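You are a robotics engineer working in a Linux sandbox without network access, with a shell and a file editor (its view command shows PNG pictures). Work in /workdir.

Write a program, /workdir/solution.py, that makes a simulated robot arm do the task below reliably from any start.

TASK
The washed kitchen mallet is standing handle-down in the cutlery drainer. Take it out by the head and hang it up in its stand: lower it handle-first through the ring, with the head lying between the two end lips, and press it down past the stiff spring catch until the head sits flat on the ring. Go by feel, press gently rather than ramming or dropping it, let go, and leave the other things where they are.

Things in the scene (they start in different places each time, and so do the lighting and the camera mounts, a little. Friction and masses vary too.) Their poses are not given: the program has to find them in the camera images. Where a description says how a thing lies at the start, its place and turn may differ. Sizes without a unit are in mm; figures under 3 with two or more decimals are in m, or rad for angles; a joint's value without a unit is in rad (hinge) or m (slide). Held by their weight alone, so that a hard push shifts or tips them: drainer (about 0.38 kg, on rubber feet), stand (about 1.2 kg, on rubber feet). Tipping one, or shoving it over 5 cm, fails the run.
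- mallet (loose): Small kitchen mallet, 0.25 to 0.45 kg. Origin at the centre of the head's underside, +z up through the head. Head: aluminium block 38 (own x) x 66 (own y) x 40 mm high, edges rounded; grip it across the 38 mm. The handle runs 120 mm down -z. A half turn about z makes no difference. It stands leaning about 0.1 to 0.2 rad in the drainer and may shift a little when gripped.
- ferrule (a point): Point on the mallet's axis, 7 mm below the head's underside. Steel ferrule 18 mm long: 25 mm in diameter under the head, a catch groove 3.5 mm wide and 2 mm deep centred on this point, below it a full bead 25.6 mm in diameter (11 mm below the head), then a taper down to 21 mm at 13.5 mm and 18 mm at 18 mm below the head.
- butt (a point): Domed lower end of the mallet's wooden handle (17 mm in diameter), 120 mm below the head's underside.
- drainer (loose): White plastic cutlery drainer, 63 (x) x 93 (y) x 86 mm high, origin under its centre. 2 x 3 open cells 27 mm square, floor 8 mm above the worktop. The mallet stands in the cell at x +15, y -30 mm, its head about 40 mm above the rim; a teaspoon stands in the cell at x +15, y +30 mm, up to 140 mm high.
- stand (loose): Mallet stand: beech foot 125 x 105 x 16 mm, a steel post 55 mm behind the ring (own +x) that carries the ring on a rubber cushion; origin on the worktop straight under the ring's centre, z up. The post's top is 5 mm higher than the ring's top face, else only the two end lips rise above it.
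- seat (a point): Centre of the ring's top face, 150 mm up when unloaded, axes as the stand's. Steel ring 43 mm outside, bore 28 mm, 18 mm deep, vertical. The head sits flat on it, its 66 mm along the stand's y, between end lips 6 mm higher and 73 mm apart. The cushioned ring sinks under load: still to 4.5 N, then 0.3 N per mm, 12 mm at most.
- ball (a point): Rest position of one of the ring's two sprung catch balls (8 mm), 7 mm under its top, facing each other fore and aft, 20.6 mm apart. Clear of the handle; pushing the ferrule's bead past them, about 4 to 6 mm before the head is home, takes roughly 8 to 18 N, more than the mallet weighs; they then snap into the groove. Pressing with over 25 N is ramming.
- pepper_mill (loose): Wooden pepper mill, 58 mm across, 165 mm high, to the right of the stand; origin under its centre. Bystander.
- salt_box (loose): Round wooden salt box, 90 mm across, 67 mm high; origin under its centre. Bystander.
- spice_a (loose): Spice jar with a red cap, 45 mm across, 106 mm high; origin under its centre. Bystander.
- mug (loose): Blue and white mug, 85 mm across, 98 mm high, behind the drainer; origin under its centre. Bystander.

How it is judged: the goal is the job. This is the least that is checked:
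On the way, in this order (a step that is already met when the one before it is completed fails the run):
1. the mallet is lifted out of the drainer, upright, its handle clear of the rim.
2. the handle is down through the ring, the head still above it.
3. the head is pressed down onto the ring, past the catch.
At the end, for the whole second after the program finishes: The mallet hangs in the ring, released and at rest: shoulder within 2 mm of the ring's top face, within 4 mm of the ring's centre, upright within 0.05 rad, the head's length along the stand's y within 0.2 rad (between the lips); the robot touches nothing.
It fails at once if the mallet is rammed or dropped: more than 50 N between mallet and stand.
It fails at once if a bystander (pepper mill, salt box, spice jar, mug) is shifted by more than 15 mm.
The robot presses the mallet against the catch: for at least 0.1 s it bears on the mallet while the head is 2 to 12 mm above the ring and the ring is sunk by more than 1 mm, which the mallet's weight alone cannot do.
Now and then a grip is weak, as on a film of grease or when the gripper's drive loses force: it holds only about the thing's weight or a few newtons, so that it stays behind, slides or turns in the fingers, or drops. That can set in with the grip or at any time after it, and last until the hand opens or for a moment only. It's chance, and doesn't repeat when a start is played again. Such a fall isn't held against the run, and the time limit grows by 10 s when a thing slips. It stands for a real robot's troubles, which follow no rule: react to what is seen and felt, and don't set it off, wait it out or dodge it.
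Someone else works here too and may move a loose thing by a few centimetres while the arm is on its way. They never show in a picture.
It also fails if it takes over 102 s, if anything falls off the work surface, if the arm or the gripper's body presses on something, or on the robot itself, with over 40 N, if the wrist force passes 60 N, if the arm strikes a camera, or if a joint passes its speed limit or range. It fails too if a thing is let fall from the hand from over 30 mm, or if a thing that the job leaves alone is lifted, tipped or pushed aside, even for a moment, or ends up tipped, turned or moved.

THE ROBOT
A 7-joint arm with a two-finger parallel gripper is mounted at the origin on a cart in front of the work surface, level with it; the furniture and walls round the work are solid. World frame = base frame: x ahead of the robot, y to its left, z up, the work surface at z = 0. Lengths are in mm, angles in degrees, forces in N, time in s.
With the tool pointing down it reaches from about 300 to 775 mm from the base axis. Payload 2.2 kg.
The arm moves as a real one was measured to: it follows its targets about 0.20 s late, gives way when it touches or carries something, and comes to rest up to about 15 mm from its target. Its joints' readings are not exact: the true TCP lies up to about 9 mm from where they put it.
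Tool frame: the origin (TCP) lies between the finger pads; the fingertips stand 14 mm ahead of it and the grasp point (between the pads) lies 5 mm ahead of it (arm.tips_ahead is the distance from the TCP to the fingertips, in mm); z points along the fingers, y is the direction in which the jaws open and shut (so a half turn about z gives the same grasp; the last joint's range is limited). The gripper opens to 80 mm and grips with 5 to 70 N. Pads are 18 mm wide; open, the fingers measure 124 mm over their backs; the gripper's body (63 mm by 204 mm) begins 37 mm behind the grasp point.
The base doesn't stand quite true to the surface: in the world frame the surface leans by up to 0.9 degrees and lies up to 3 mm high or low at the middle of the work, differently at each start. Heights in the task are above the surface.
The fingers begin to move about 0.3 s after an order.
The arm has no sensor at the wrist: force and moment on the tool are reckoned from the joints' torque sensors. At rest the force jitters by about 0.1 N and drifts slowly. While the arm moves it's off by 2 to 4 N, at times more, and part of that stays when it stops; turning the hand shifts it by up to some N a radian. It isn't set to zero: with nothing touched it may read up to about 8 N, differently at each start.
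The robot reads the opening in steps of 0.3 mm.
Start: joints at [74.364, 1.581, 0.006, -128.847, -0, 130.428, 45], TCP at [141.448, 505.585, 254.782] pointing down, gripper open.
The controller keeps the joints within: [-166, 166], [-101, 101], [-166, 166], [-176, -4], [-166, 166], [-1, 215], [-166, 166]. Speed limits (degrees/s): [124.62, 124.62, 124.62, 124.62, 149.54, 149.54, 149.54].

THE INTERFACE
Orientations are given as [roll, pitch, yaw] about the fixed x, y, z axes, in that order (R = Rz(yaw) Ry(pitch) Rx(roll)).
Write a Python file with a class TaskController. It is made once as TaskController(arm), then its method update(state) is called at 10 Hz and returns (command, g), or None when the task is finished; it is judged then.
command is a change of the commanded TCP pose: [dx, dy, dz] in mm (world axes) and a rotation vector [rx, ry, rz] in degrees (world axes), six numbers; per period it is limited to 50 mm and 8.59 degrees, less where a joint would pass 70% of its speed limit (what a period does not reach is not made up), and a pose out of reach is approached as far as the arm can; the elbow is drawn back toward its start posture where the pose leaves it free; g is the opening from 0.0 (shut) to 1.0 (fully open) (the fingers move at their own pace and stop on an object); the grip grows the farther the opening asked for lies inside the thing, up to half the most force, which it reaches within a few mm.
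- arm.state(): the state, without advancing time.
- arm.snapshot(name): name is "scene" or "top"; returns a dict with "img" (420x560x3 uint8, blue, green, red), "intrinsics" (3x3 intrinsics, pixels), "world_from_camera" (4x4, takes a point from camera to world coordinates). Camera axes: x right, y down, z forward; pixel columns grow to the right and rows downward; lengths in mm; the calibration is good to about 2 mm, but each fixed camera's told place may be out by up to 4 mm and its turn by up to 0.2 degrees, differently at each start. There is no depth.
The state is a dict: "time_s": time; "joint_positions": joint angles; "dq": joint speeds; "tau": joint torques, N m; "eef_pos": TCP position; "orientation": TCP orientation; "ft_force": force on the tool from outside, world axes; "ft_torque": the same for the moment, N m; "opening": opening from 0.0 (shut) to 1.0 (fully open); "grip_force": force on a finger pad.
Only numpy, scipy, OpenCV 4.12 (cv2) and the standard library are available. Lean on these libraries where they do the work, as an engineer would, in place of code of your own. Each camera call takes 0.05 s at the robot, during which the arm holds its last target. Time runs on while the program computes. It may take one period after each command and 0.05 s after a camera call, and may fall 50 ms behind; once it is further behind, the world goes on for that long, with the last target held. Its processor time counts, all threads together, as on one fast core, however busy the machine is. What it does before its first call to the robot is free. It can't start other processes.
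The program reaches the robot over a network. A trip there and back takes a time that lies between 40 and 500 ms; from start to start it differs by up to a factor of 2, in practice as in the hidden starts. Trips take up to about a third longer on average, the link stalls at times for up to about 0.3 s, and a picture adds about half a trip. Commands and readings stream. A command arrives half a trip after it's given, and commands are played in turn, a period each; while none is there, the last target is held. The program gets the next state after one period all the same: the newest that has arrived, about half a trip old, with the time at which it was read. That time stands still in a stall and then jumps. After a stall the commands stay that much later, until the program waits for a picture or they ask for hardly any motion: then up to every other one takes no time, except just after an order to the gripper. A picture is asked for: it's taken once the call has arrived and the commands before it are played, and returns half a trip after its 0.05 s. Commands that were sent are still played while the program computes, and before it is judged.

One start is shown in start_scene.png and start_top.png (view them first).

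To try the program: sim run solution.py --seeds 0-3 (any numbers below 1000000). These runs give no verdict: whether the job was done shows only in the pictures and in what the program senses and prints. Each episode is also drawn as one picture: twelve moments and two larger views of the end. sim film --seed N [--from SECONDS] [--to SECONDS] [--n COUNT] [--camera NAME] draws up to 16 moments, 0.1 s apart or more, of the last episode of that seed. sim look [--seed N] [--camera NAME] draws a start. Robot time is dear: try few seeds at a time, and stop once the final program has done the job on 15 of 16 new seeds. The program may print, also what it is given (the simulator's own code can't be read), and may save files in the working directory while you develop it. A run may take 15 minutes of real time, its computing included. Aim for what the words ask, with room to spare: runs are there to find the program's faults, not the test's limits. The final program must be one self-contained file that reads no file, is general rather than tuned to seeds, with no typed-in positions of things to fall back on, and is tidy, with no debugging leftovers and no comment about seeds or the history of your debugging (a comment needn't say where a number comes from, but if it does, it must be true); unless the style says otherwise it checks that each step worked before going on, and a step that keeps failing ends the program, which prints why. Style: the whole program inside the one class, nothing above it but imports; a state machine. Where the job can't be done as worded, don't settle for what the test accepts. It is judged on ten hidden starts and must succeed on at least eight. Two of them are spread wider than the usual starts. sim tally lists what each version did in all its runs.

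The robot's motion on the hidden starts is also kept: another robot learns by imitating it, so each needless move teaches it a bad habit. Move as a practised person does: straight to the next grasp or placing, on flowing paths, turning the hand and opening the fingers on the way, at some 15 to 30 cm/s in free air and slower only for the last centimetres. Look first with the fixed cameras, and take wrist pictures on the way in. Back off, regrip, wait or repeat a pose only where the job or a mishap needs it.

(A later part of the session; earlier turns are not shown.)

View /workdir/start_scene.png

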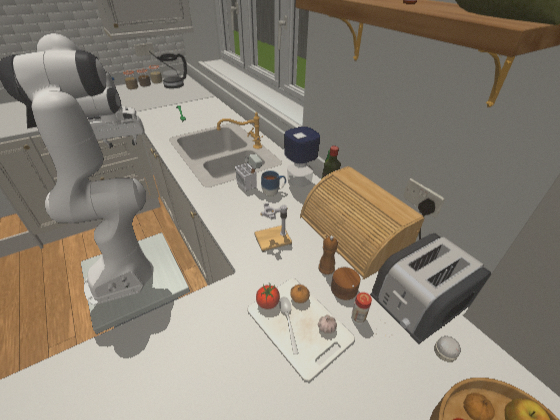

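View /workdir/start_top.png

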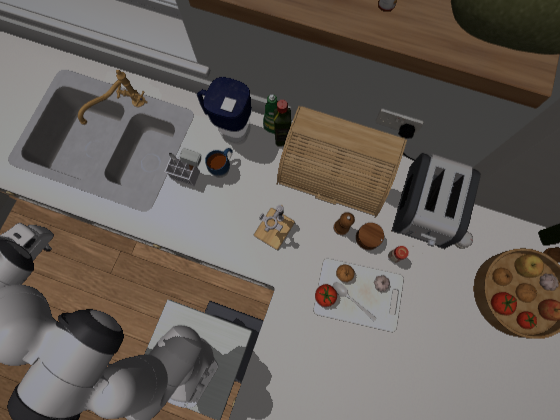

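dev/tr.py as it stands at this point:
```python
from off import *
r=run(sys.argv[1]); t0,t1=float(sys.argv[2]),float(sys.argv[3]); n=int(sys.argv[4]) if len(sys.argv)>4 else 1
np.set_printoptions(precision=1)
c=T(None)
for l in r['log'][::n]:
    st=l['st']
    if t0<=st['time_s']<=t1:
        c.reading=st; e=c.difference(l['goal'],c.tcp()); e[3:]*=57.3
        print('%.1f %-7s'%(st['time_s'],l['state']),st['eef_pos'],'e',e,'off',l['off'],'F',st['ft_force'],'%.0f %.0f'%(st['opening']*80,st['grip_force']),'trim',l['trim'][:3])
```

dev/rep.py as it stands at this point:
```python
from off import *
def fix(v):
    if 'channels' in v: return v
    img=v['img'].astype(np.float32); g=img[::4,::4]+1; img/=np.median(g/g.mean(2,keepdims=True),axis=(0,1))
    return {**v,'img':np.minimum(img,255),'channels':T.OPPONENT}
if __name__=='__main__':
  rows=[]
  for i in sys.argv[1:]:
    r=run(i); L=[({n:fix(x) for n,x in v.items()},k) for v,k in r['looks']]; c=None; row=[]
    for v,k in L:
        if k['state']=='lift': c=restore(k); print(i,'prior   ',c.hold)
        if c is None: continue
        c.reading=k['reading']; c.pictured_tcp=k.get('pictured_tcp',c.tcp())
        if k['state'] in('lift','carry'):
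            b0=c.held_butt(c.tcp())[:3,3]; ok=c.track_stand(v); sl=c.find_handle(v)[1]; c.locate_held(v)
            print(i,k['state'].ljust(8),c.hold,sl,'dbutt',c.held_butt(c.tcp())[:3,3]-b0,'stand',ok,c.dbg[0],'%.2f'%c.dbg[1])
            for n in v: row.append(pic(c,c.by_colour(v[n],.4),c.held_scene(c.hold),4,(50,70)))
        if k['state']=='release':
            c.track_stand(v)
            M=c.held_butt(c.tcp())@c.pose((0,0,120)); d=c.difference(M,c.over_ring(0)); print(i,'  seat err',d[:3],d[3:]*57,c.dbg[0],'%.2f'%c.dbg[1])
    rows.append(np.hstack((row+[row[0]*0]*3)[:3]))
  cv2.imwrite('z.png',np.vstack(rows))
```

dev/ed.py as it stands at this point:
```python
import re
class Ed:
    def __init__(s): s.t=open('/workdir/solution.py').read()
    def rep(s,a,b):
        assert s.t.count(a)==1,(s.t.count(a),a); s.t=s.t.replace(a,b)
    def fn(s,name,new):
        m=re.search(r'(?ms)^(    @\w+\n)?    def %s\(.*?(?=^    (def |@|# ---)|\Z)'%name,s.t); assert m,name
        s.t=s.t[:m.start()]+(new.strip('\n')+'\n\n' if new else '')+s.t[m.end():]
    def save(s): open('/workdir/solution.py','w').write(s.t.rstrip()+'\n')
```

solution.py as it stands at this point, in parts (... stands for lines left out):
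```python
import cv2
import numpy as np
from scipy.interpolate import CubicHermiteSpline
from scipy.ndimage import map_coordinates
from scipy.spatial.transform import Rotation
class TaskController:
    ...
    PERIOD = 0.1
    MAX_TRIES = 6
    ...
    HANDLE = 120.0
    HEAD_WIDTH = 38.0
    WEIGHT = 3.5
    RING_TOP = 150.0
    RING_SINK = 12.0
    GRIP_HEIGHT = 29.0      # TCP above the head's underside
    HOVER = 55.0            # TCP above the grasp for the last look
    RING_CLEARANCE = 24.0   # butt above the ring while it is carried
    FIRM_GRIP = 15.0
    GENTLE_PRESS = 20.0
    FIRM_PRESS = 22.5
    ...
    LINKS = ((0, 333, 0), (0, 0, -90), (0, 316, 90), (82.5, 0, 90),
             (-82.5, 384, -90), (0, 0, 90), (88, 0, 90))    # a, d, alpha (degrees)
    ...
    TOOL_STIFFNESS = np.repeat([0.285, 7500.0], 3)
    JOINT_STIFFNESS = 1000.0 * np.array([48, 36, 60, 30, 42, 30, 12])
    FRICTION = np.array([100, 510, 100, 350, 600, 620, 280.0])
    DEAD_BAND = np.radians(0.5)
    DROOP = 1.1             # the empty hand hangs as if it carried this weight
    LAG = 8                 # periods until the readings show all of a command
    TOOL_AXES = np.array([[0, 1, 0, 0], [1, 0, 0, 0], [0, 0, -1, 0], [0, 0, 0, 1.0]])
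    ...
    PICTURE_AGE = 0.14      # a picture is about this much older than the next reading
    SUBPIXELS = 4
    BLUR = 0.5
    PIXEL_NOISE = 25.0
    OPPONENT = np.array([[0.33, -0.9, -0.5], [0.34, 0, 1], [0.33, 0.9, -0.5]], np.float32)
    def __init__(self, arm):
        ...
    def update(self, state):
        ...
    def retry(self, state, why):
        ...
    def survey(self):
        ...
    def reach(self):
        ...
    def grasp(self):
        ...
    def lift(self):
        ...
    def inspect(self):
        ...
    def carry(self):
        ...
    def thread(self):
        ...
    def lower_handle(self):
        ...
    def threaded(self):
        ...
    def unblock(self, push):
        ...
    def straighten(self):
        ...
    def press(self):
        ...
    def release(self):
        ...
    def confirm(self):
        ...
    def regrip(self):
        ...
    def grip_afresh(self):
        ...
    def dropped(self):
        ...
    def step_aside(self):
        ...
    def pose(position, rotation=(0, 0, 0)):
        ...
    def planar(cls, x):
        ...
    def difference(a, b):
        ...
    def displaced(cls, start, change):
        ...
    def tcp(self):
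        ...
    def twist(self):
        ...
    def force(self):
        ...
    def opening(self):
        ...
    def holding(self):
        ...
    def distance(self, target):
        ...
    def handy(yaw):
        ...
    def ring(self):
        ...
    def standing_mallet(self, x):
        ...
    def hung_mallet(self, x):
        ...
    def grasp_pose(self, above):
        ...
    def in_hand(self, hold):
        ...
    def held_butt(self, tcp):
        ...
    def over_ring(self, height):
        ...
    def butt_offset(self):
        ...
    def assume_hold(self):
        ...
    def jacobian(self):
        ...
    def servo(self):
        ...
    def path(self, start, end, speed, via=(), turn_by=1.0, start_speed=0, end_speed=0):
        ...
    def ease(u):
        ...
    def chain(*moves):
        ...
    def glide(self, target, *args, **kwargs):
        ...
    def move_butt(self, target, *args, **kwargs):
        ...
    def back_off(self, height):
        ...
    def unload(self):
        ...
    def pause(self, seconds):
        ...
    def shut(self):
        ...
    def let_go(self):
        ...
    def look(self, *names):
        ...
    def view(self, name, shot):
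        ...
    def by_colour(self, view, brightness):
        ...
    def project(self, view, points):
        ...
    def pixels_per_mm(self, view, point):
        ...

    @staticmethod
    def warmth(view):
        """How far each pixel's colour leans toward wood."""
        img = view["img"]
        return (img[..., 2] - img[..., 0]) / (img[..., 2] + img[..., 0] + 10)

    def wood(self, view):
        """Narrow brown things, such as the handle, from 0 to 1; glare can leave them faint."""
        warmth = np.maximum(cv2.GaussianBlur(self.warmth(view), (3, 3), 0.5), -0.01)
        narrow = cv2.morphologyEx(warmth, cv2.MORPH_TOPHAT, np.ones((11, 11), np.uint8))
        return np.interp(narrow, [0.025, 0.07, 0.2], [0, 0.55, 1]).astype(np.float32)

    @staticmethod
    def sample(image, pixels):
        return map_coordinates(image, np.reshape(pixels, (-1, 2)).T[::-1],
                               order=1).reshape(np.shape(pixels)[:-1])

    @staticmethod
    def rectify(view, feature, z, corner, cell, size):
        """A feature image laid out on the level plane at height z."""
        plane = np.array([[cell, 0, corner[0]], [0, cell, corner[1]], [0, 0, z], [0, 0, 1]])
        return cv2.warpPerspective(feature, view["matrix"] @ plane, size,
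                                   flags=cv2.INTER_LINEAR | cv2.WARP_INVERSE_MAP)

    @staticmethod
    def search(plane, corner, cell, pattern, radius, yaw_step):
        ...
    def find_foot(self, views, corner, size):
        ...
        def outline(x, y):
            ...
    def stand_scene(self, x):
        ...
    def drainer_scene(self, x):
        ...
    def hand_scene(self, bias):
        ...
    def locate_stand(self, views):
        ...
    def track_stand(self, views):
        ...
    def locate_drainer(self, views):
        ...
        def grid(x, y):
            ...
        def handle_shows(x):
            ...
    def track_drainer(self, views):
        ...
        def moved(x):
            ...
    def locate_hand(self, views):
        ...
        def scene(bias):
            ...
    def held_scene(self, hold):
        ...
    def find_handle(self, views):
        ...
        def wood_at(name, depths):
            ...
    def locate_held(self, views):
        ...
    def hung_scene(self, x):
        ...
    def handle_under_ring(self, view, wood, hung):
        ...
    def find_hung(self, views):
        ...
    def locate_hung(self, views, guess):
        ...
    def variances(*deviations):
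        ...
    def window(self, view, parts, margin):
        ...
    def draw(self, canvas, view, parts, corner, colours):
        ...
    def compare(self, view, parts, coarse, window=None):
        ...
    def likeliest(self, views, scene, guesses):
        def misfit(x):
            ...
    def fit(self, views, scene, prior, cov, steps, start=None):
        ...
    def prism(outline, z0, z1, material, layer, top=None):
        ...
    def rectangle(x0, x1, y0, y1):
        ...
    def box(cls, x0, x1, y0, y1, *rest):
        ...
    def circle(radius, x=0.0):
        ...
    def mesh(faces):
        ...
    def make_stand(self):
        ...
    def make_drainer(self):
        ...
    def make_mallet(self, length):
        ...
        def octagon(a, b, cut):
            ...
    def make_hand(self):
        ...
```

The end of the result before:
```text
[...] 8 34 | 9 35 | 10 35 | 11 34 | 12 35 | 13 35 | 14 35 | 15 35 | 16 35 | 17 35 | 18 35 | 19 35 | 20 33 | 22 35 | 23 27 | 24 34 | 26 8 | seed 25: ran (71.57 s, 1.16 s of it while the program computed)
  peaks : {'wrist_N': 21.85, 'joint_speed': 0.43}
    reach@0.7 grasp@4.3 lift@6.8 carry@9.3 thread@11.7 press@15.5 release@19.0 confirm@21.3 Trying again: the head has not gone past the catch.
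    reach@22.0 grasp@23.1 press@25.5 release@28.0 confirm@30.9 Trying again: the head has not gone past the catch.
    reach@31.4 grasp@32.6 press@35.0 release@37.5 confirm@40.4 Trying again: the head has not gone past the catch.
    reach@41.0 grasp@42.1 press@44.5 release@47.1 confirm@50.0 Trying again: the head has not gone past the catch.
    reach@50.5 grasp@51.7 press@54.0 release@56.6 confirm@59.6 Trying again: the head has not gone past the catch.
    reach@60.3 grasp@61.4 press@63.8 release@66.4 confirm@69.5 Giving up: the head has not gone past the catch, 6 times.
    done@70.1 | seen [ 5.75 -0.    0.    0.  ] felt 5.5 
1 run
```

```bash
cd /workdir/dev; python3 tr.py 25 16 19.5 2| cut -c1-140; python3 tr.py 25 25.4 28.3 3| cut -c1-140; python3 - <<'E'
from rep import *
r=run(25); t=[]
for v,k in r['looks']: print(k['state'],k['stand'],k['hung'],k['felt_gap'])
v,k=[x for x in r['looks'] if x[1]['state']=='confirm'][0]
for h in(0,5.5):
    c=restore(k); t.append(pic(c,v['scene'],c.hung_scene(np.r_[h,0,0,0,0,0]),7,(76,56)))
cv2.imwrite('z.png',np.hstack(t))
for g in(-2,0,2,5):
    c=restore(k); c.locate_hung(v,[g,0,0,0]); print(c.hung,c.stand)
print([round(c.compare(v['scene'],restore(k).hung_scene(np.r_[h,0,0,0,0,0]),False)['cost']) for h in range(-4,10)])
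E
```

View /workdir/dev/z.png

```text
16.0 press   [505.8 -95.6 200.1] e [ -0.1   1.3 -18.    0.5  -0.2   0.1] off [ -0.3  -2.5 -96.6] F [ 0.6 -2.8 -2.9] 38 34 trim [-1.1 -0.3  0
16.2 press   [505.7 -95.6 196.1] e [  0.1   1.3 -19.2   0.5  -0.1   0.1] off [  -0.5   -2.5 -100.6] F [ 0.9 -2.4 -3.2] 38 34 trim [-1.1 -0.3
16.4 press   [505.6 -95.6 190.5] e [  0.2   1.3 -18.7   0.5  -0.2   0.1] off [  -0.6   -2.6 -106.3] F [ 0.6 -2.1 -2.9] 38 34 trim [-1.1 -0.3
16.6 press   [506.7 -95.4 186.8] e [ -0.9   1.1 -20.3   0.5   0.    0.1] off [   1.    -2.5 -109.9] F [ 0.8 -3.5 -2.1] 38 34 trim [-1.1 -0.3
16.8 press   [507.  -95.7 186. ] e [ -1.2   1.4 -23.9   0.5   0.1   0.1] off [   1.5   -2.8 -110.8] F [-1.5 -3.   1.8] 38 34 trim [-1.1 -0.3
17.0 press   [506.8 -95.6 183.4] e [ -1.    1.3 -25.7   0.5   0.3   0.1] off [   1.8   -2.7 -113.3] F [-0.6 -3.   2. ] 38 34 trim [-1.1 -0.3
17.2 press   [506.8 -95.6 180.6] e [ -1.    1.3 -27.    0.6   0.3   0.1] off [   1.9   -2.8 -116.1] F [-1.5 -3.3  3.5] 38 34 trim [-1.1 -0.3
17.4 press   [506.7 -95.6 177.3] e [ -1.    1.3 -27.3   0.6   0.4   0.1] off [   1.9   -2.8 -119.5] F [-1.1 -2.2  5.2] 38 34 trim [-1.1 -0.3
17.6 press   [506.7 -95.6 173.8] e [ -0.9   1.3 -27.3   0.6   0.4   0.1] off [   2.    -2.8 -122.9] F [-1.7 -2.5  6. ] 38 34 trim [-1.1 -0.3
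17.8 press   [506.9 -94.7 170.4] e [ -1.1   0.5 -27.2   0.5   0.5   0.1] off [   2.3   -1.8 -126.3] F [-0.5 -4.   5.7] 38 34 trim [-1.1 -0.3
18.0 press   [507.  -94.9 166.7] e [ -1.3   0.6 -25.8   0.5   0.4   0.1] off [   2.2   -1.9 -130. ] F [-3.2 -2.5 12.7] 38 34 trim [-1.1 -0.3
18.2 press   [507.  -94.9 166.7] e [ -1.4   0.6 -27.2   0.5   0.4   0.1] off [   2.3   -1.9 -130. ] F [-3.  -2.4 12.6] 38 34 trim [-1.1 -0.3
18.4 press   [506.9 -94.9 166.7] e [ -1.5   0.6 -28.3   0.5   0.4   0.1] off [   2.2   -1.9 -130.1] F [-3.6 -2.5 14.1] 38 34 trim [-1.1 -0.3
18.6 press   [507.  -94.9 166.7] e [ -1.8   0.6 -29.1   0.5   0.4   0.1] off [   2.3   -1.8 -130.1] F [-4.  -2.4 15.3] 38 34 trim [-1.1 -0.3
18.8 press   [507.  -94.9 166.6] e [ -2.2   0.6 -29.6   0.5   0.4   0.1] off [   2.3   -1.8 -130.1] F [-4.4 -2.4 16.4] 38 34 trim [-1.1 -0.3
19.0 release [507.  -94.9 166.6] e [ -2.4   0.6 -29.4   0.5   0.5   0.1] off [   2.4   -1.8 -130.2] F [-4.7 -2.3 17.3] 38 34 trim [-1.1 -0.3
19.2 release [507.  -94.9 166.6] e [ -2.4   0.6 -22.5   0.4   0.5   0.1] off [   2.4   -1.7 -130.2] F [-5.  -2.3 18.5] 38 34 trim [-1.1 -0.3
19.4 release [507.  -94.9 166.6] e [-2.4  0.6 -8.1  0.4  0.5  0.1] off [   2.4   -1.7 -130.2] F [-5.1 -2.3 19. ] 38 34 trim [-1.1 -0.3  0.5]
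25.4 grasp   [506.  -94.7 186.3] e [-0.1  0.1 -0.1  0.2  0.3  0.1] off [   2.8   -3.9 -110.3] F [ 2.6 -4.1 -1.1] 38 35 trim [ 0.6 -0.7  0.7]
25.7 press   [506.  -94.7 186.2] e [-0.1  0.1 -7.8  0.2  0.3  0.1] off [   0.2   -1.3 -111.4] F [ 2.3 -4.3 -0.5] 38 35 trim [ 0.6 -0.7  0.7]
26.0 press   [506.2 -94.7 186.3] e [ -0.3   0.1 -15.7   0.2   0.4   0.1] off [   0.4   -1.3 -111.3] F [ 1.4 -4.2 -2.8] 38 34 trim [ 0.6 -0.7
26.3 press   [506.5 -94.7 186.2] e [ -0.5   0.2 -23.    0.2   0.4   0.1] off [   0.8   -1.4 -111.4] F [-0.8 -3.3  2.2] 38 34 trim [ 0.6 -0.7
26.6 press   [506.5 -94.8 183.5] e [ -0.7   0.2 -27.    0.2   0.4   0.1] off [   0.8   -1.4 -114.1] F [-2.2 -3.3  3.6] 38 34 trim [ 0.6 -0.7
26.9 press   [506.5 -94.7 177.5] e [ -1.    0.1 -26.8   0.2   0.5   0.1] off [   0.9   -1.4 -120.1] F [-2.7 -3.3  4.8] 38 34 trim [ 0.6 -0.7
27.2 press   [506.5 -94.7 173.9] e [ -1.3   0.1 -27.9   0.2   0.5   0.1] off [   1.1   -1.4 -123.7] F [-3.2 -2.4 11.4] 38 34 trim [ 0.6 -0.7
27.5 press   [506.5 -94.7 173.8] e [ -2.1   0.2 -30.3   0.2   0.6   0.1] off [   1.2   -1.4 -123.8] F [-4.1 -2.3 14.2] 38 34 trim [ 0.6 -0.7
27.8 press   [506.5 -94.7 173.7] e [ -3.6   0.1 -31.    0.2   0.6   0.1] off [   1.3   -1.4 -123.9] F [-5.6 -2.  17.7] 38 34 trim [ 0.6 -0.7
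28.1 release [506.5 -94.7 173.7] e [ -4.1   0.1 -28.4   0.2   0.7   0.1] off [   1.5   -1.4 -123.9] F [-6.4 -1.6 19.6] 38 34 trim [ 0.6 -0.7
survey None None None
reach [497.47 -97.51  -0.72  -0.18] None None
inspect [497.47 -97.51  -0.72  -0.18] None None
carry [497.47 -97.51  -0.72  -0.18] None None
thread [497.47 -97.51  -0.72  -0.18] None None
confirm [497.47 -97.51  -0.72  -0.18] None 1.8469865715947833
reach [497.25 -98.25  -0.72  -0.18] [ 7.86 -0.01  0.   -0.01] 1.8469865715947833
release [497.26 -98.24  -0.72  -0.18] [ 8.55 -0.01  0.01 -0.02] 8.099586552733058
confirm [497.26 -98.24  -0.72  -0.18] [ 8.55 -0.01  0.01 -0.02] 8.099586552733058
reach [497.36 -98.15  -0.72  -0.18] [4.95 0.   0.   0.01] 8.099586552733058
release [497.34 -98.17  -0.72  -0.18] [ 5.34 -0.    0.01  0.  ] 4.9557588042527385
confirm [497.34 -98.17  -0.72  -0.18] [ 5.34 -0.    0.01  0.  ] 4.9557588042527385
reach [497.22 -98.25  -0.72  -0.18] [ 5.8 -0.   0.   0. ] 4.9557588042527385
release [497.26 -98.26  -0.72  -0.18] [ 5.9  -0.    0.01  0.  ] 5.706755022258648
confirm [497.26 -98.26  -0.72  -0.18] [ 5.9  -0.    0.01  0.  ] 5.706755022258648
reach [497.28 -98.22  -0.72  -0.18] [ 5.95 -0.    0.    0.  ] 5.706755022258648
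release [497.36 -98.16  -0.72  -0.18] [ 5.95 -0.01  0.01 -0.  ] 5.7234980086868035
confirm [497.36 -98.16  -0.72  -0.18] [ 5.95 -0.01  0.01 -0.  ] 5.7234980086868035
reach [497.33 -98.2   -0.72  -0.18] [ 5.83 -0.    0.    0.  ] 5.7234980086868035
release [497.31 -98.22  -0.72  -0.18] [ 5.73 -0.    0.01  0.  ] 5.51621693211402
confirm [497.31 -98.22  -0.72  -0.18] [ 5.73 -0.    0.01  0.  ] 5.51621693211402
[ 6.94 -0.    0.   -0.  ] [497.27 -98.26  -0.72  -0.18]
[ 7.51 -0.01  0.   -0.01] [497.25 -98.27  -0.72  -0.18]
[ 7.9  -0.01  0.   -0.01] [497.25 -98.24  -0.72  -0.18]
[ 8.12 -0.01  0.   -0.  ] [497.27 -98.22  -0.72  -0.18]
[1177, 1182, 1184, 1187, 1189, 1189, 1187, 1183, 1178, 1178, 1178, 1182, 1182, 1184]
```

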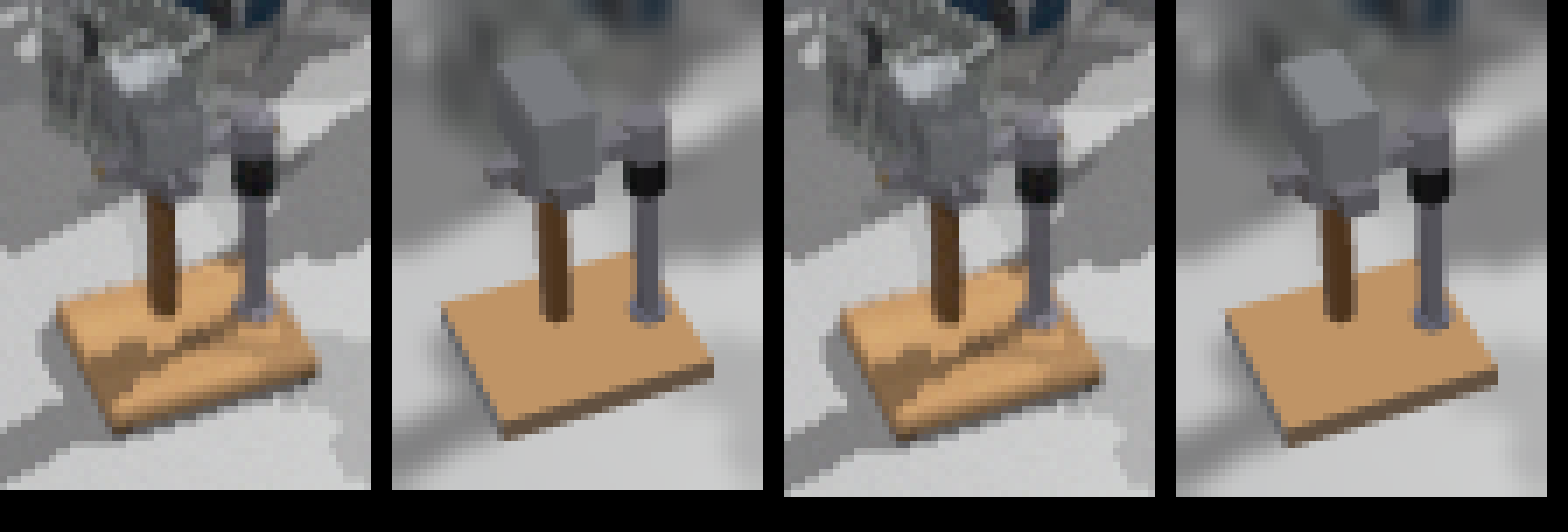

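```bash
cd /workdir/dev; python3 - <<'E'
from rep import *
r=run(28); t=[]; L=r['looks']
for j,(v,k) in enumerate(L): print(k['state'],k['stand'],k['bias'],k['hold'],k['shift'])
for j in(1,2,3,5):
    v,k=L[j]; c=restore(L[j+1][1]); c.reading=k['reading']; c.pictured_tcp=k['pictured_tcp']
    t.append(pic(c,v['scene'],c.held_scene(c.hold) if j in(2,3) else c.hand_scene(c.bias),4,(90,60)))
cv2.imwrite('z.png',np.hstack(t))
E
python3 tr.py 28 12.6 15 3| cut -c1-140;python3 tr.py 28 30 33 3| cut -c1-140
```

View /workdir/dev/z.png

```text
survey None [0. 0. 0.] None {'scene': array([0., 0.]), 'top': array([0., 0.])}
reach [ 564.98 -241.84   -0.34    0.29] [0. 0. 0.] None {'scene': array([-0.04,  0.35]), 'top': array([-0.11, -0.21])}
inspect [ 564.98 -241.84   -0.34    0.29] [-6.22 -0.72  2.18] [ -6.22  -0.72   2.18  -1.37 -27.25  -0.02   0.  ] {'scene': array([-0.04,  0.35]), 'top': array([-0.11, -0.21])}
carry [ 564.98 -241.84   -0.34    0.29] [-5.48 -1.31  2.53] [ -5.48  -1.31   2.53  -2.01 -26.4   -0.01   0.01] {'scene': array([-0.04,  0.35]), 'top': array([-0.11, -0.21])}
survey [ 564.98 -241.84   -0.34    0.29] [-6.93 -3.36  1.56] [ -6.93  -3.36   1.56  -0.24 -27.58  -0.     0.01] {'scene': array([-0.04,  0.35]), 'top': array([-0.11, -0.21])}
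reach [ 565.55 -241.6    -0.54    0.29] [-6.93 -3.36  1.56] [ -6.93  -3.36   1.56  -0.24 -27.58  -0.     0.01] {'scene': array([-0.02,  0.53]), 'top': array([-0.2, -0.3])}
confirm [ 565.82 -241.17   -0.54    0.29] [-6.93 -3.36  1.56] [ -6.93  -3.36   1.56  -0.01 -23.36  -0.02   0.  ] {'scene': array([-0.02,  0.53]), 'top': array([-0.2, -0.3])}
12.6 thread  [ 567.5 -237.1  316.3] e [  4.3  -1.2 -15.6  -0.6   0.2  -0.1] off [-3.7  2.8 20.6] F [-5.   2.8  1. ] 38 35 trim [ 2.3 -1.   1
12.9 thread  [ 569.4 -236.7  312.3] e [  2.5  -1.6 -20.6  -0.8   0.3  -0.2] off [-1.6  3.5 16.6] F [-4.1  1.7  1.5] 38 35 trim [ 3.1 -1.5  1
13.3 thread  [ 572.8 -236.6  303.2] e [ -1.   -1.7 -20.5  -0.7   0.3  -0.3] off [1.8 3.6 7.5] F [-3.3  1.6  1.9] 38 35 trim [ 3.2 -2.   1.5]
13.6 thread  [ 574.8 -237.7  295.8] e [ -3.   -0.6 -22.2  -0.5   0.2  -0.1] off [3.4 1.7 0.2] F [-3.7  1.5  6. ] 38 35 trim [ 2.5 -2.2  1.5]
13.9 thread  [ 572.4 -240.9  288.8] e [ -0.6   2.6 -24.1   0.2  -0.5   0.2] off [-0.6 -3.1 -6.9] F [-5.7  1.2  3.7] 38 35 trim [ 2.  -1.8  1
14.2 thread  [ 571.  -240.6  278.4] e [  0.8   2.4 -22.6   0.4  -0.8   0.4] off [ -3.   -3.3 -17.2] F [-4.7  3.   1.5] 38 35 trim [ 2.2 -1. 
14.4 thread  [ 570.7 -239.5  269.7] e [  1.1   1.3 -34.6   0.3  -0.8   0.3] off [ -3.2  -2.  -26. ] F [-5.3  2.4  3.4] 38 35 trim [ 2.4 -0.6
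14.8 thread  [ 575.4 -239.   266.8] e [-1.4 -0.3  4.7  0.1  0.3 -0.1] off [  0.2  -7.6 -28.8] F [-4.8  1.9  6.4] 41 0 trim [ 2.1 -0.4  1.5]
30.3 release [ 565.4 -239.8  163. ] e [ 3.3  4.7 -8.7 -0.4  0.5  0.3] off [  -4.7   -2.3 -128.2] F [-11.9   5.3  23.3] 38 35 trim [ 1.2 -0.6
30.6 release [ 565.4 -239.8  163.2] e [ 3.3  4.7  5.6 -0.3  0.5  0.3] off [  -4.7   -2.5 -128. ] F [-10.    4.4  17.6] 38 35 trim [ 1.2 -0.6
30.9 release [ 565.3 -239.6  164.3] e [ 3.3  4.5  4.7 -0.   0.4  0.4] off [  -5.2   -2.9 -126.9] F [-6.3  2.7  8.6] 38 35 trim [ 1.2 -0.6  1
31.2 release [ 565.2 -239.4  175.1] e [ 3.5  4.3 -6.1  0.2  0.2  0.5] off [  -5.8   -3.3 -116.1] F [-7.   1.4  5.6] 38 35 trim [ 1.2 -0.6  1
31.5 release [ 565.2 -239.2  175.8] e [ 3.4  4.1 -6.8  0.3  0.1  0.4] off [  -5.9   -3.3 -115.4] F [-3.7  2.2  4.4] 39 0 trim [ 1.2 -0.6  1.
31.8 release [ 570.9 -234.3  179.1] e [-3.  -2.7 13.1 -0.   0.2 -0.1] off [   1.1    1.8 -112.1] F [-2.3  1.3  6.7] 63 0 trim [-0.2  0.1 -0.
32.1 release [ 570.8 -234.4  179.1] e [-3.2 -2.8 48.3 -0.   0.2 -0.1] off [   1.     1.6 -112.1] F [-2.3  1.7  6.8] 64 0 trim [-0.8 -0.3 -0.
32.4 confirm [ 568.7 -236.9  183.1] e [-1.1 -0.4 49.4 -0.3 -0.1  0.2] off [  -2.1   -0.1 -108.1] F [-2.8  2.1  4.7] 64 0 trim [-1.1 -0.5 -0.
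```

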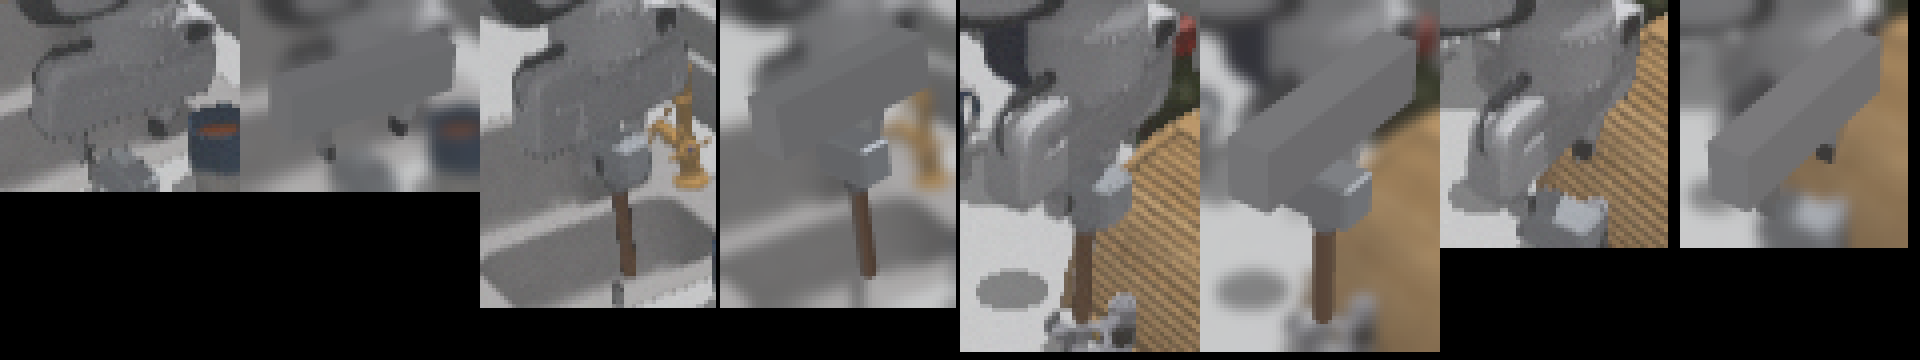

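```bash
cd /workdir/dev; cat > ev.py <<'E'
from rep import *
np.set_printoptions(precision=1)
res={}
for i in [8,9,10,11,12,13,14,15,16,17,19,21,22,25,26,28]:
    r=run(i); L=r['looks']; j=[n for n,(v,k) in enumerate(L) if k['state'] in('lift','inspect')][-1]
    pr=[l for l in r['log'] if l['state']=='press']; 
    n=next((a for a in range(1,len(pr)) if pr[a]['st']['time_s']-pr[a-1]['st']['time_s']>2),len(pr)); st=pr[n-1]['st']
    o=[]
    for name,lum,second in(('stereo',.4,None),('now',.4,.4),('l1',.4,1.),('l2',.4,2.),('l1l1',1.,1.),('l2l2',2.,2.)):
        c=restore(L[j][1]); c.stand=L[j+2][1]['stand']
        for (v,k),w in((L[j],lum),(L[j+1],second)):
            if w is None: continue
            c.reading=k['reading']; c.pictured_tcp=k['pictured_tcp']
            c.by_colour=lambda view,b,w=w:T.by_colour(c,view,w if b else 0); assert c.locate_held(v)
        c.reading=st; e=(c.held_butt(c.tcp())@[0,0,115,1])[:3]-c.over_ring(-17)[:3,3]
        res.setdefault(name,[]).append(e); o.append(e)
    print(i,*o)
for k,a in res.items(): print(k,np.mean(a,0),np.std(a,0))
E
python3 ev.py
```

```text
8 [ 0.3 -1.1 -0. ] [0.3 0.5 1.8] [0.1 0.4 2. ] [0.  0.3 2.2] [0.  0.4 1.5] [0.2 0.7 1.2]
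9 [1.4 0.6 1.1] [1.1 1.2 1.3] [1.6 1.3 1.7] [1.5 1.  2.1] [1.5 1.3 1.8] [1.5 1.1 2. ]
10 [ 0.5 -1.7  1.6] [ 0.6 -0.6  3.2] [ 0.4 -0.8  3.6] [ 0.7 -0.2  3.6] [ 0.7 -0.3  3.2] [1.6 1.1 2.4]
11 [ 1.2  0.3 -1.7] [1.8 1.  0.6] [2.2 1.3 1.6] [2.5 1.5 1.6] [2.8 2.5 1.3] [2.8 2.1 2.2]
12 [ 2.2  0.7 -2.4] [ 1.3  1.9 -1.1] [ 1.2  2.5 -1.3] [ 0.8  1.5 -1. ] [ 1.1  2.6 -1.6] [ 2.6  4.1 -3.6]
13 [-0.3 -0.5  2.6] [ 0.4 -0.2  2.6] [-0.3 -0.8  3.1] [-0.4 -0.8  3.3] [-0.2 -0.6  3.3] [-0.2 -0.6  3.7]
14 [-2.  -2.8  3.1] [-1.8 -2.   3.3] [-1.8 -2.5  3.8] [-2.3 -3.5  4.6] [-1.8 -2.1  3.4] [-1.3 -1.6  3.2]
15 [ 1.4 -4.1  1.9] [ 1.  -2.3  2.7] [ 0.2 -3.4  3.5] [-0.5 -4.6  4.5] [ 0.  -3.6  3.7] [-0.8 -4.7  5.3]
16 [-0.9 -0.6  0.9] [-1.2 -2.6  2.3] [-0.1 -1.4  2.5] [1.5 0.4 1.7] [-0.   2.   0.5] [-0.4 -0.7  2.9]
17 [ 0.5 -0.3  0.4] [1.5 0.4 0.8] [ 1.4 -0.8  1.8] [2.  0.2 1.7] [ 1. -1.  2.] [ 1.6 -0.3  2.4]
19 [-0.7 -3.5  1.6] [-0.7 -2.2  3.7] [-0.6 -2.4  3.9] [-0.2 -1.8  3.7] [-0.4 -1.9  3.6] [-0.  -1.4  3.3]
21 [0.4 0.4 3.5] [0.1 1.5 2.7] [0.4 1.2 3. ] [0.8 2.3 2.3] [0.1 0.5 3.6] [0.3 0.8 3.4]
22 [-0.4 -3.1  2.8] [-0.7 -1.7  1.9] [-0.1 -1.2  1.7] [ 1.   0.6 -0.2] [ 0.2 -0.8  1.3] [1.1 0.5 0.2]
25 [ 0.8 -0.4  1.1] [ 1.3 -1.2  2. ] [ 1.1 -1.5  2.3] [ 1.  -1.7  2.5] [ 1.4 -1.   2.1] [ 0.2 -3.   3.5]
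26 [ 1.5 -2.4 -1.1] [ 0.2 -0.4  0.2] [ 0.4 -0.2  0.5] [0.8 0.3 0.2] [0.7 0.2 0.2] [ 1.3  1.2 -0.7]
28 [-4.3 -1.1  1.5] [-6.2 -1.2 -0.6] [-6.2 -1.3 -0.5] [-6.1 -1.3 -0.5] [-5.8 -0.8 -1. ] [-5.8 -1.  -0.9]
stereo [ 0.1 -1.2  1.1] [1.5 1.5 1.6]
now [-0.1 -0.5  1.7] [1.9 1.4 1.4]
l1 [-0.  -0.6  2.1] [1.8 1.6 1.5]
l2 [ 0.2 -0.4  2. ] [2.  1.8 1.7]
l1l1 [ 0.1 -0.2  1.8] [1.8 1.6 1.6]
l2l2 [ 0.3 -0.1  1.9] [1.9 2.  2.1]
```

```bash
cd /workdir/dev; python3 - <<'E'
from rep import *
r=run(28); L=r['looks']; print(L[1][1]['drainer'])
c=restore(L[3][1]); c.reading=L[2][1]['reading']; c.pictured_tcp=L[2][1]['pictured_tcp']
t=[pic(c,L[2][0]['top'],c.held_scene(c.hold)[:1],5,(70,64))]
t+=[pic(c,L[0][0][n],c.stand_scene(c.stand),5,(70,64)) for n in('top','scene')]
cv2.imwrite('z.png',np.hstack(t))
for j in (2,3,5,6): print(L[j][1]['reading']['joint_positions'])
for j in (5,6):
    v,k=L[j]; c=restore(k); A=c.pixels_per_mm(v['scene'],c.tcp()[:3,3]); n=np.linalg.norm(A,axis=1)
    b=c.fit(v,c.hand_scene,c.bias,np.eye(3)*25,[1.5]*3)[0]; print(b,A@b/n,A@c.bias/n)
E
```

View /workdir/dev/z.png

```text
[500.3  188.95   1.17  -0.02  -0.17   0.3    0.12  -0.13   0.12]
[  20.41    0.12   -3.49 -119.88    1.65  120.17  -45.72]
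[  -9.23   12.6   -14.71 -105.06    4.55  117.17  -87.39]
[  -9.87   18.9   -13.78 -110.31    5.66  129.28  -90.21]
[ -21.84   17.34   -1.02 -110.57    1.63  128.24  -87.01]
[-6.62  2.24  1.17] [-6.57  0.44] [-3.35  3.  ]
[-5.05  3.17  3.04] [-5.89 -2.09] [-3.37  2.96]
```

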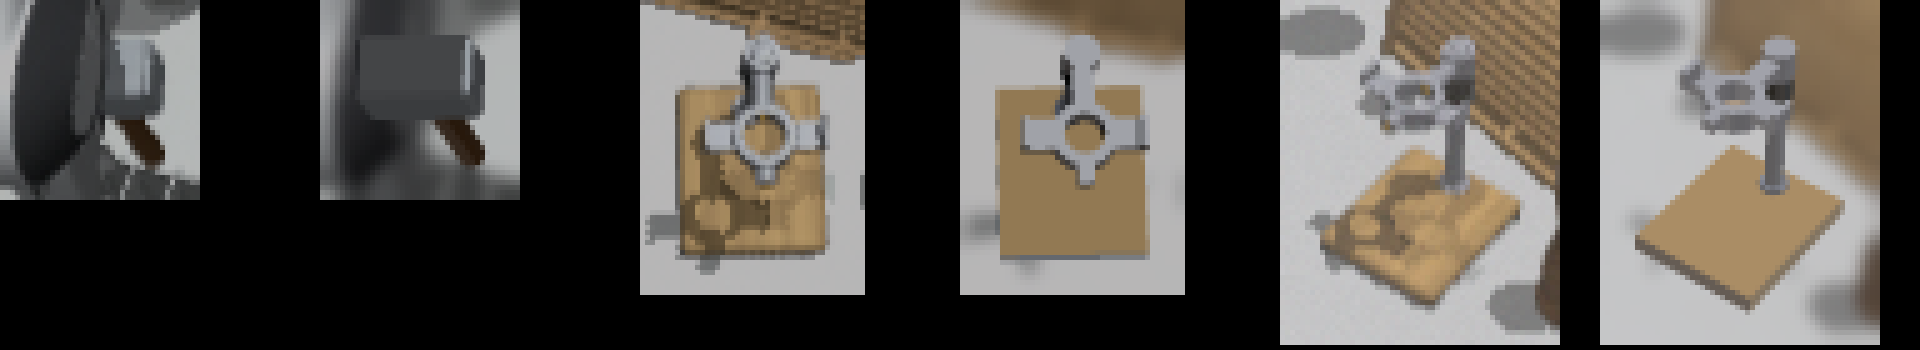

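```bash
cd /workdir/dev; python3 - <<'E'
from ed import *
e=Ed()
e.fn('wood','''
    def wood(self, view):
        """Narrow brown things, such as the handle, from 0 to 1.

        They are browner than what lies behind them or, in front of other wood, darker.
        """
        kernel = np.ones((11, 11), np.uint8)
        warmth = np.maximum(cv2.GaussianBlur(self.warmth(view), (3, 3), 0.5), -0.01)
        browner = cv2.morphologyEx(warmth, cv2.MORPH_TOPHAT, kernel)
        light = np.log(cv2.GaussianBlur(view["img"][..., 2], (0, 0), 1.0) + 10)
        darker = cv2.morphologyEx(light, cv2.MORPH_BLACKHAT, kernel) * (warmth > 0.15)
        return np.maximum(np.interp(browner, [0.025, 0.07, 0.2], [0, 0.55, 1]),
                          np.interp(darker, [0.15, 0.4], [0, 0.8])).astype(np.float32)
''')
e.save()
t=open('ev.py').read()
t=t.replace("(('stereo',.4,None),('now',.4,.4),('l1',.4,1.),('l2',.4,2.),('l1l1',1.,1.),('l2l2',2.,2.))","(('now',.4,.4),('l1',.7,.7),('hand',.4,.4),('hand1',.7,.7),('hand2',1.,1.2))")
t=t.replace("        for (v,k),w in","        if 'hand' in name: c.held_scene=lambda h,c=c:T.held_scene(c,h)[:1]+c.hand_scene(h[:3])\n        for (v,k),w in")
t=t.replace("[8,9,10,11,12,13,14,15,16,17,19,21,22,25,26,28]","[21,22,25,26,28,8,9,10,11,12,13,14,15,16,17,19]")
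open('ev.py','w').write(t)
E
python3 ev.py; python3 - <<'E'
from rep import *
t=[]
for i in (28,12,4,9,22):
    r=run(i); v,k=[x for x in r['looks'] if x[1]['state']=='carry'][0]; c=restore(k); v=fix(v['scene']); u=c.project(v,c.stand[:3]+[0,0,180]).astype(int)
    s=np.s_[u[1]-45:u[1]+45,u[0]-40:u[0]+40]
    t.append(cv2.resize(np.uint8(np.vstack([v['img'][s],np.dstack([c.wood(v)[s]*255]*3)])),None,fx=4,fy=4,interpolation=0))
cv2.imwrite('z.png',np.hstack(t))
E
```

View /workdir/dev/z.png

```text
21 [0.1 1.5 2.7] [0.3 0.7 3.3] [0.9 1.1 3. ] [0.6 0.3 3.6] [0.9 0.8 3.1]
22 [-0.7 -1.7  1.9] [-0.2 -1.2  1.3] [ 0.2 -1.   1.8] [1.2 0.2 1.4] [1.9 1.1 0.6]
25 [ 1.3 -1.2  2. ] [ 1.3 -1.2  2.2] [ 1.6 -1.3  1.8] [ 1.7 -0.9  1.8] [ 1.8 -1.4  2.2]
26 [ 0.2 -0.4  0.2] [0.5 0.  0.2] [-0.1 -1.8  1.3] [-0.1 -1.9  1.6] [-0.1 -1.5  1.7]
28 [-6.2 -1.2 -0.6] [-6.  -1.  -0.9] [-3.8  1.5 -3.2] [-3.8  1.6 -3.3] [-3.8  1.5 -3.1]
8 [0.3 0.5 1.8] [0.2 0.5 1.6] [ 0.3 -0.2  1.6] [0.3 0.2 2.2] [0.  0.2 2.6]
9 [1.1 1.2 1.3] [1.3 1.1 1.7] [1.4 1.  1.3] [1.4 0.8 1.8] [1.3 0.6 2.3]
10 [ 0.6 -0.6  3.2] [ 0.6 -0.6  3.4] [ 0.7 -1.2  2.6] [ 1.  -0.8  2.7] [ 1.4 -0.   2.6]
11 [1.8 1.  0.6] [2.3 1.7 1.2] [2.2 0.5 0.2] [2.2 0.2 1.2] [2.5 0.7 1.3]
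12 [ 1.3  1.9 -1.1] [ 0.8  2.3 -1.1] [ 0.9  1.1 -0.7] [ 0.8  2.3 -1.1] [ 1.4  2.3 -1.5]
13 [ 0.4 -0.2  2.6] [-0.1 -0.8  3.2] [ 1.4 -0.6  2. ] [ 0.7 -1.7  2.7] [ 0.4 -1.9  3.2]
14 [-1.8 -2.   3.3] [-1.9 -2.2  3.5] [-0.7 -1.8  2.8] [-0.8 -1.6  2.7] [-0.2 -1.1  2.3]
15 [ 1.  -2.3  2.7] [ 0.8 -2.5  2.6] [-0.4 -3.7  2.8] [-0.4 -3.9  2.7] [-0.9 -4.1  3.7]
16 [-1.2 -2.6  2.3] [ 1.1  4.3 -1.3] [ 0.6 -1.1 -0.1] [ 1.7  0.3 -0.2] [ 2.4  1.5 -0.7]
17 [1.5 0.4 0.8] [ 1.5 -0.6  1.4] [ 0.7 -0.   0.6] [ 0.5 -0.5  1.4] [ 0.7 -0.5  1.8]
19 [-0.7 -2.2  3.7] [-0.5 -1.9  3.5] [-1.2 -3.3  4.1] [-1.3 -3.1  4.1] [-0.9 -2.6  3.8]
now [-0.1 -0.5  1.7] [1.9 1.4 1.4]
l1 [ 0.1 -0.1  1.6] [1.8 1.7 1.6]
hand [ 0.3 -0.7  1.4] [1.4 1.5 1.7]
hand1 [ 0.4 -0.5  1.6] [1.4 1.6 1.8]
hand2 [ 0.6 -0.3  1.6] [1.5 1.7 1.9]
```

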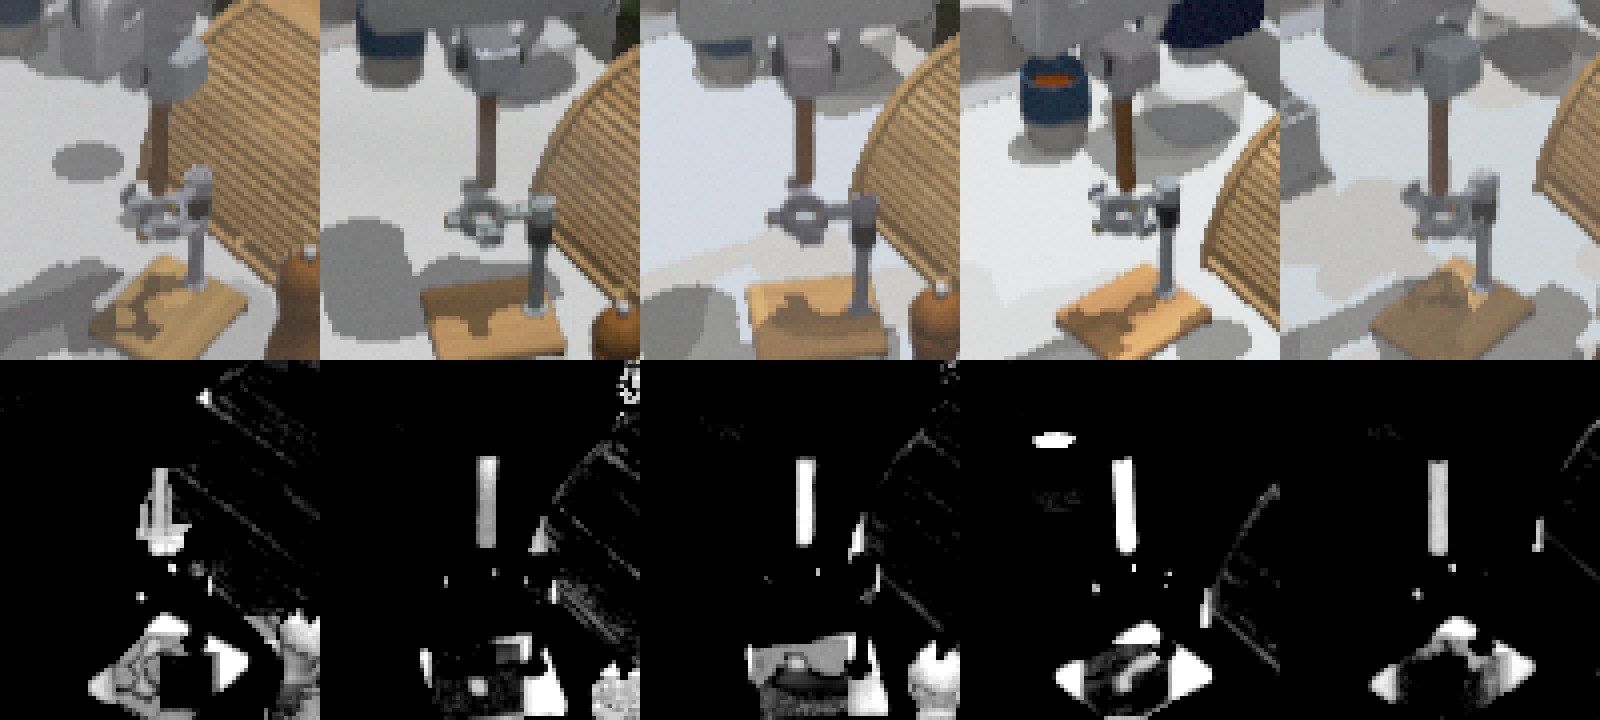

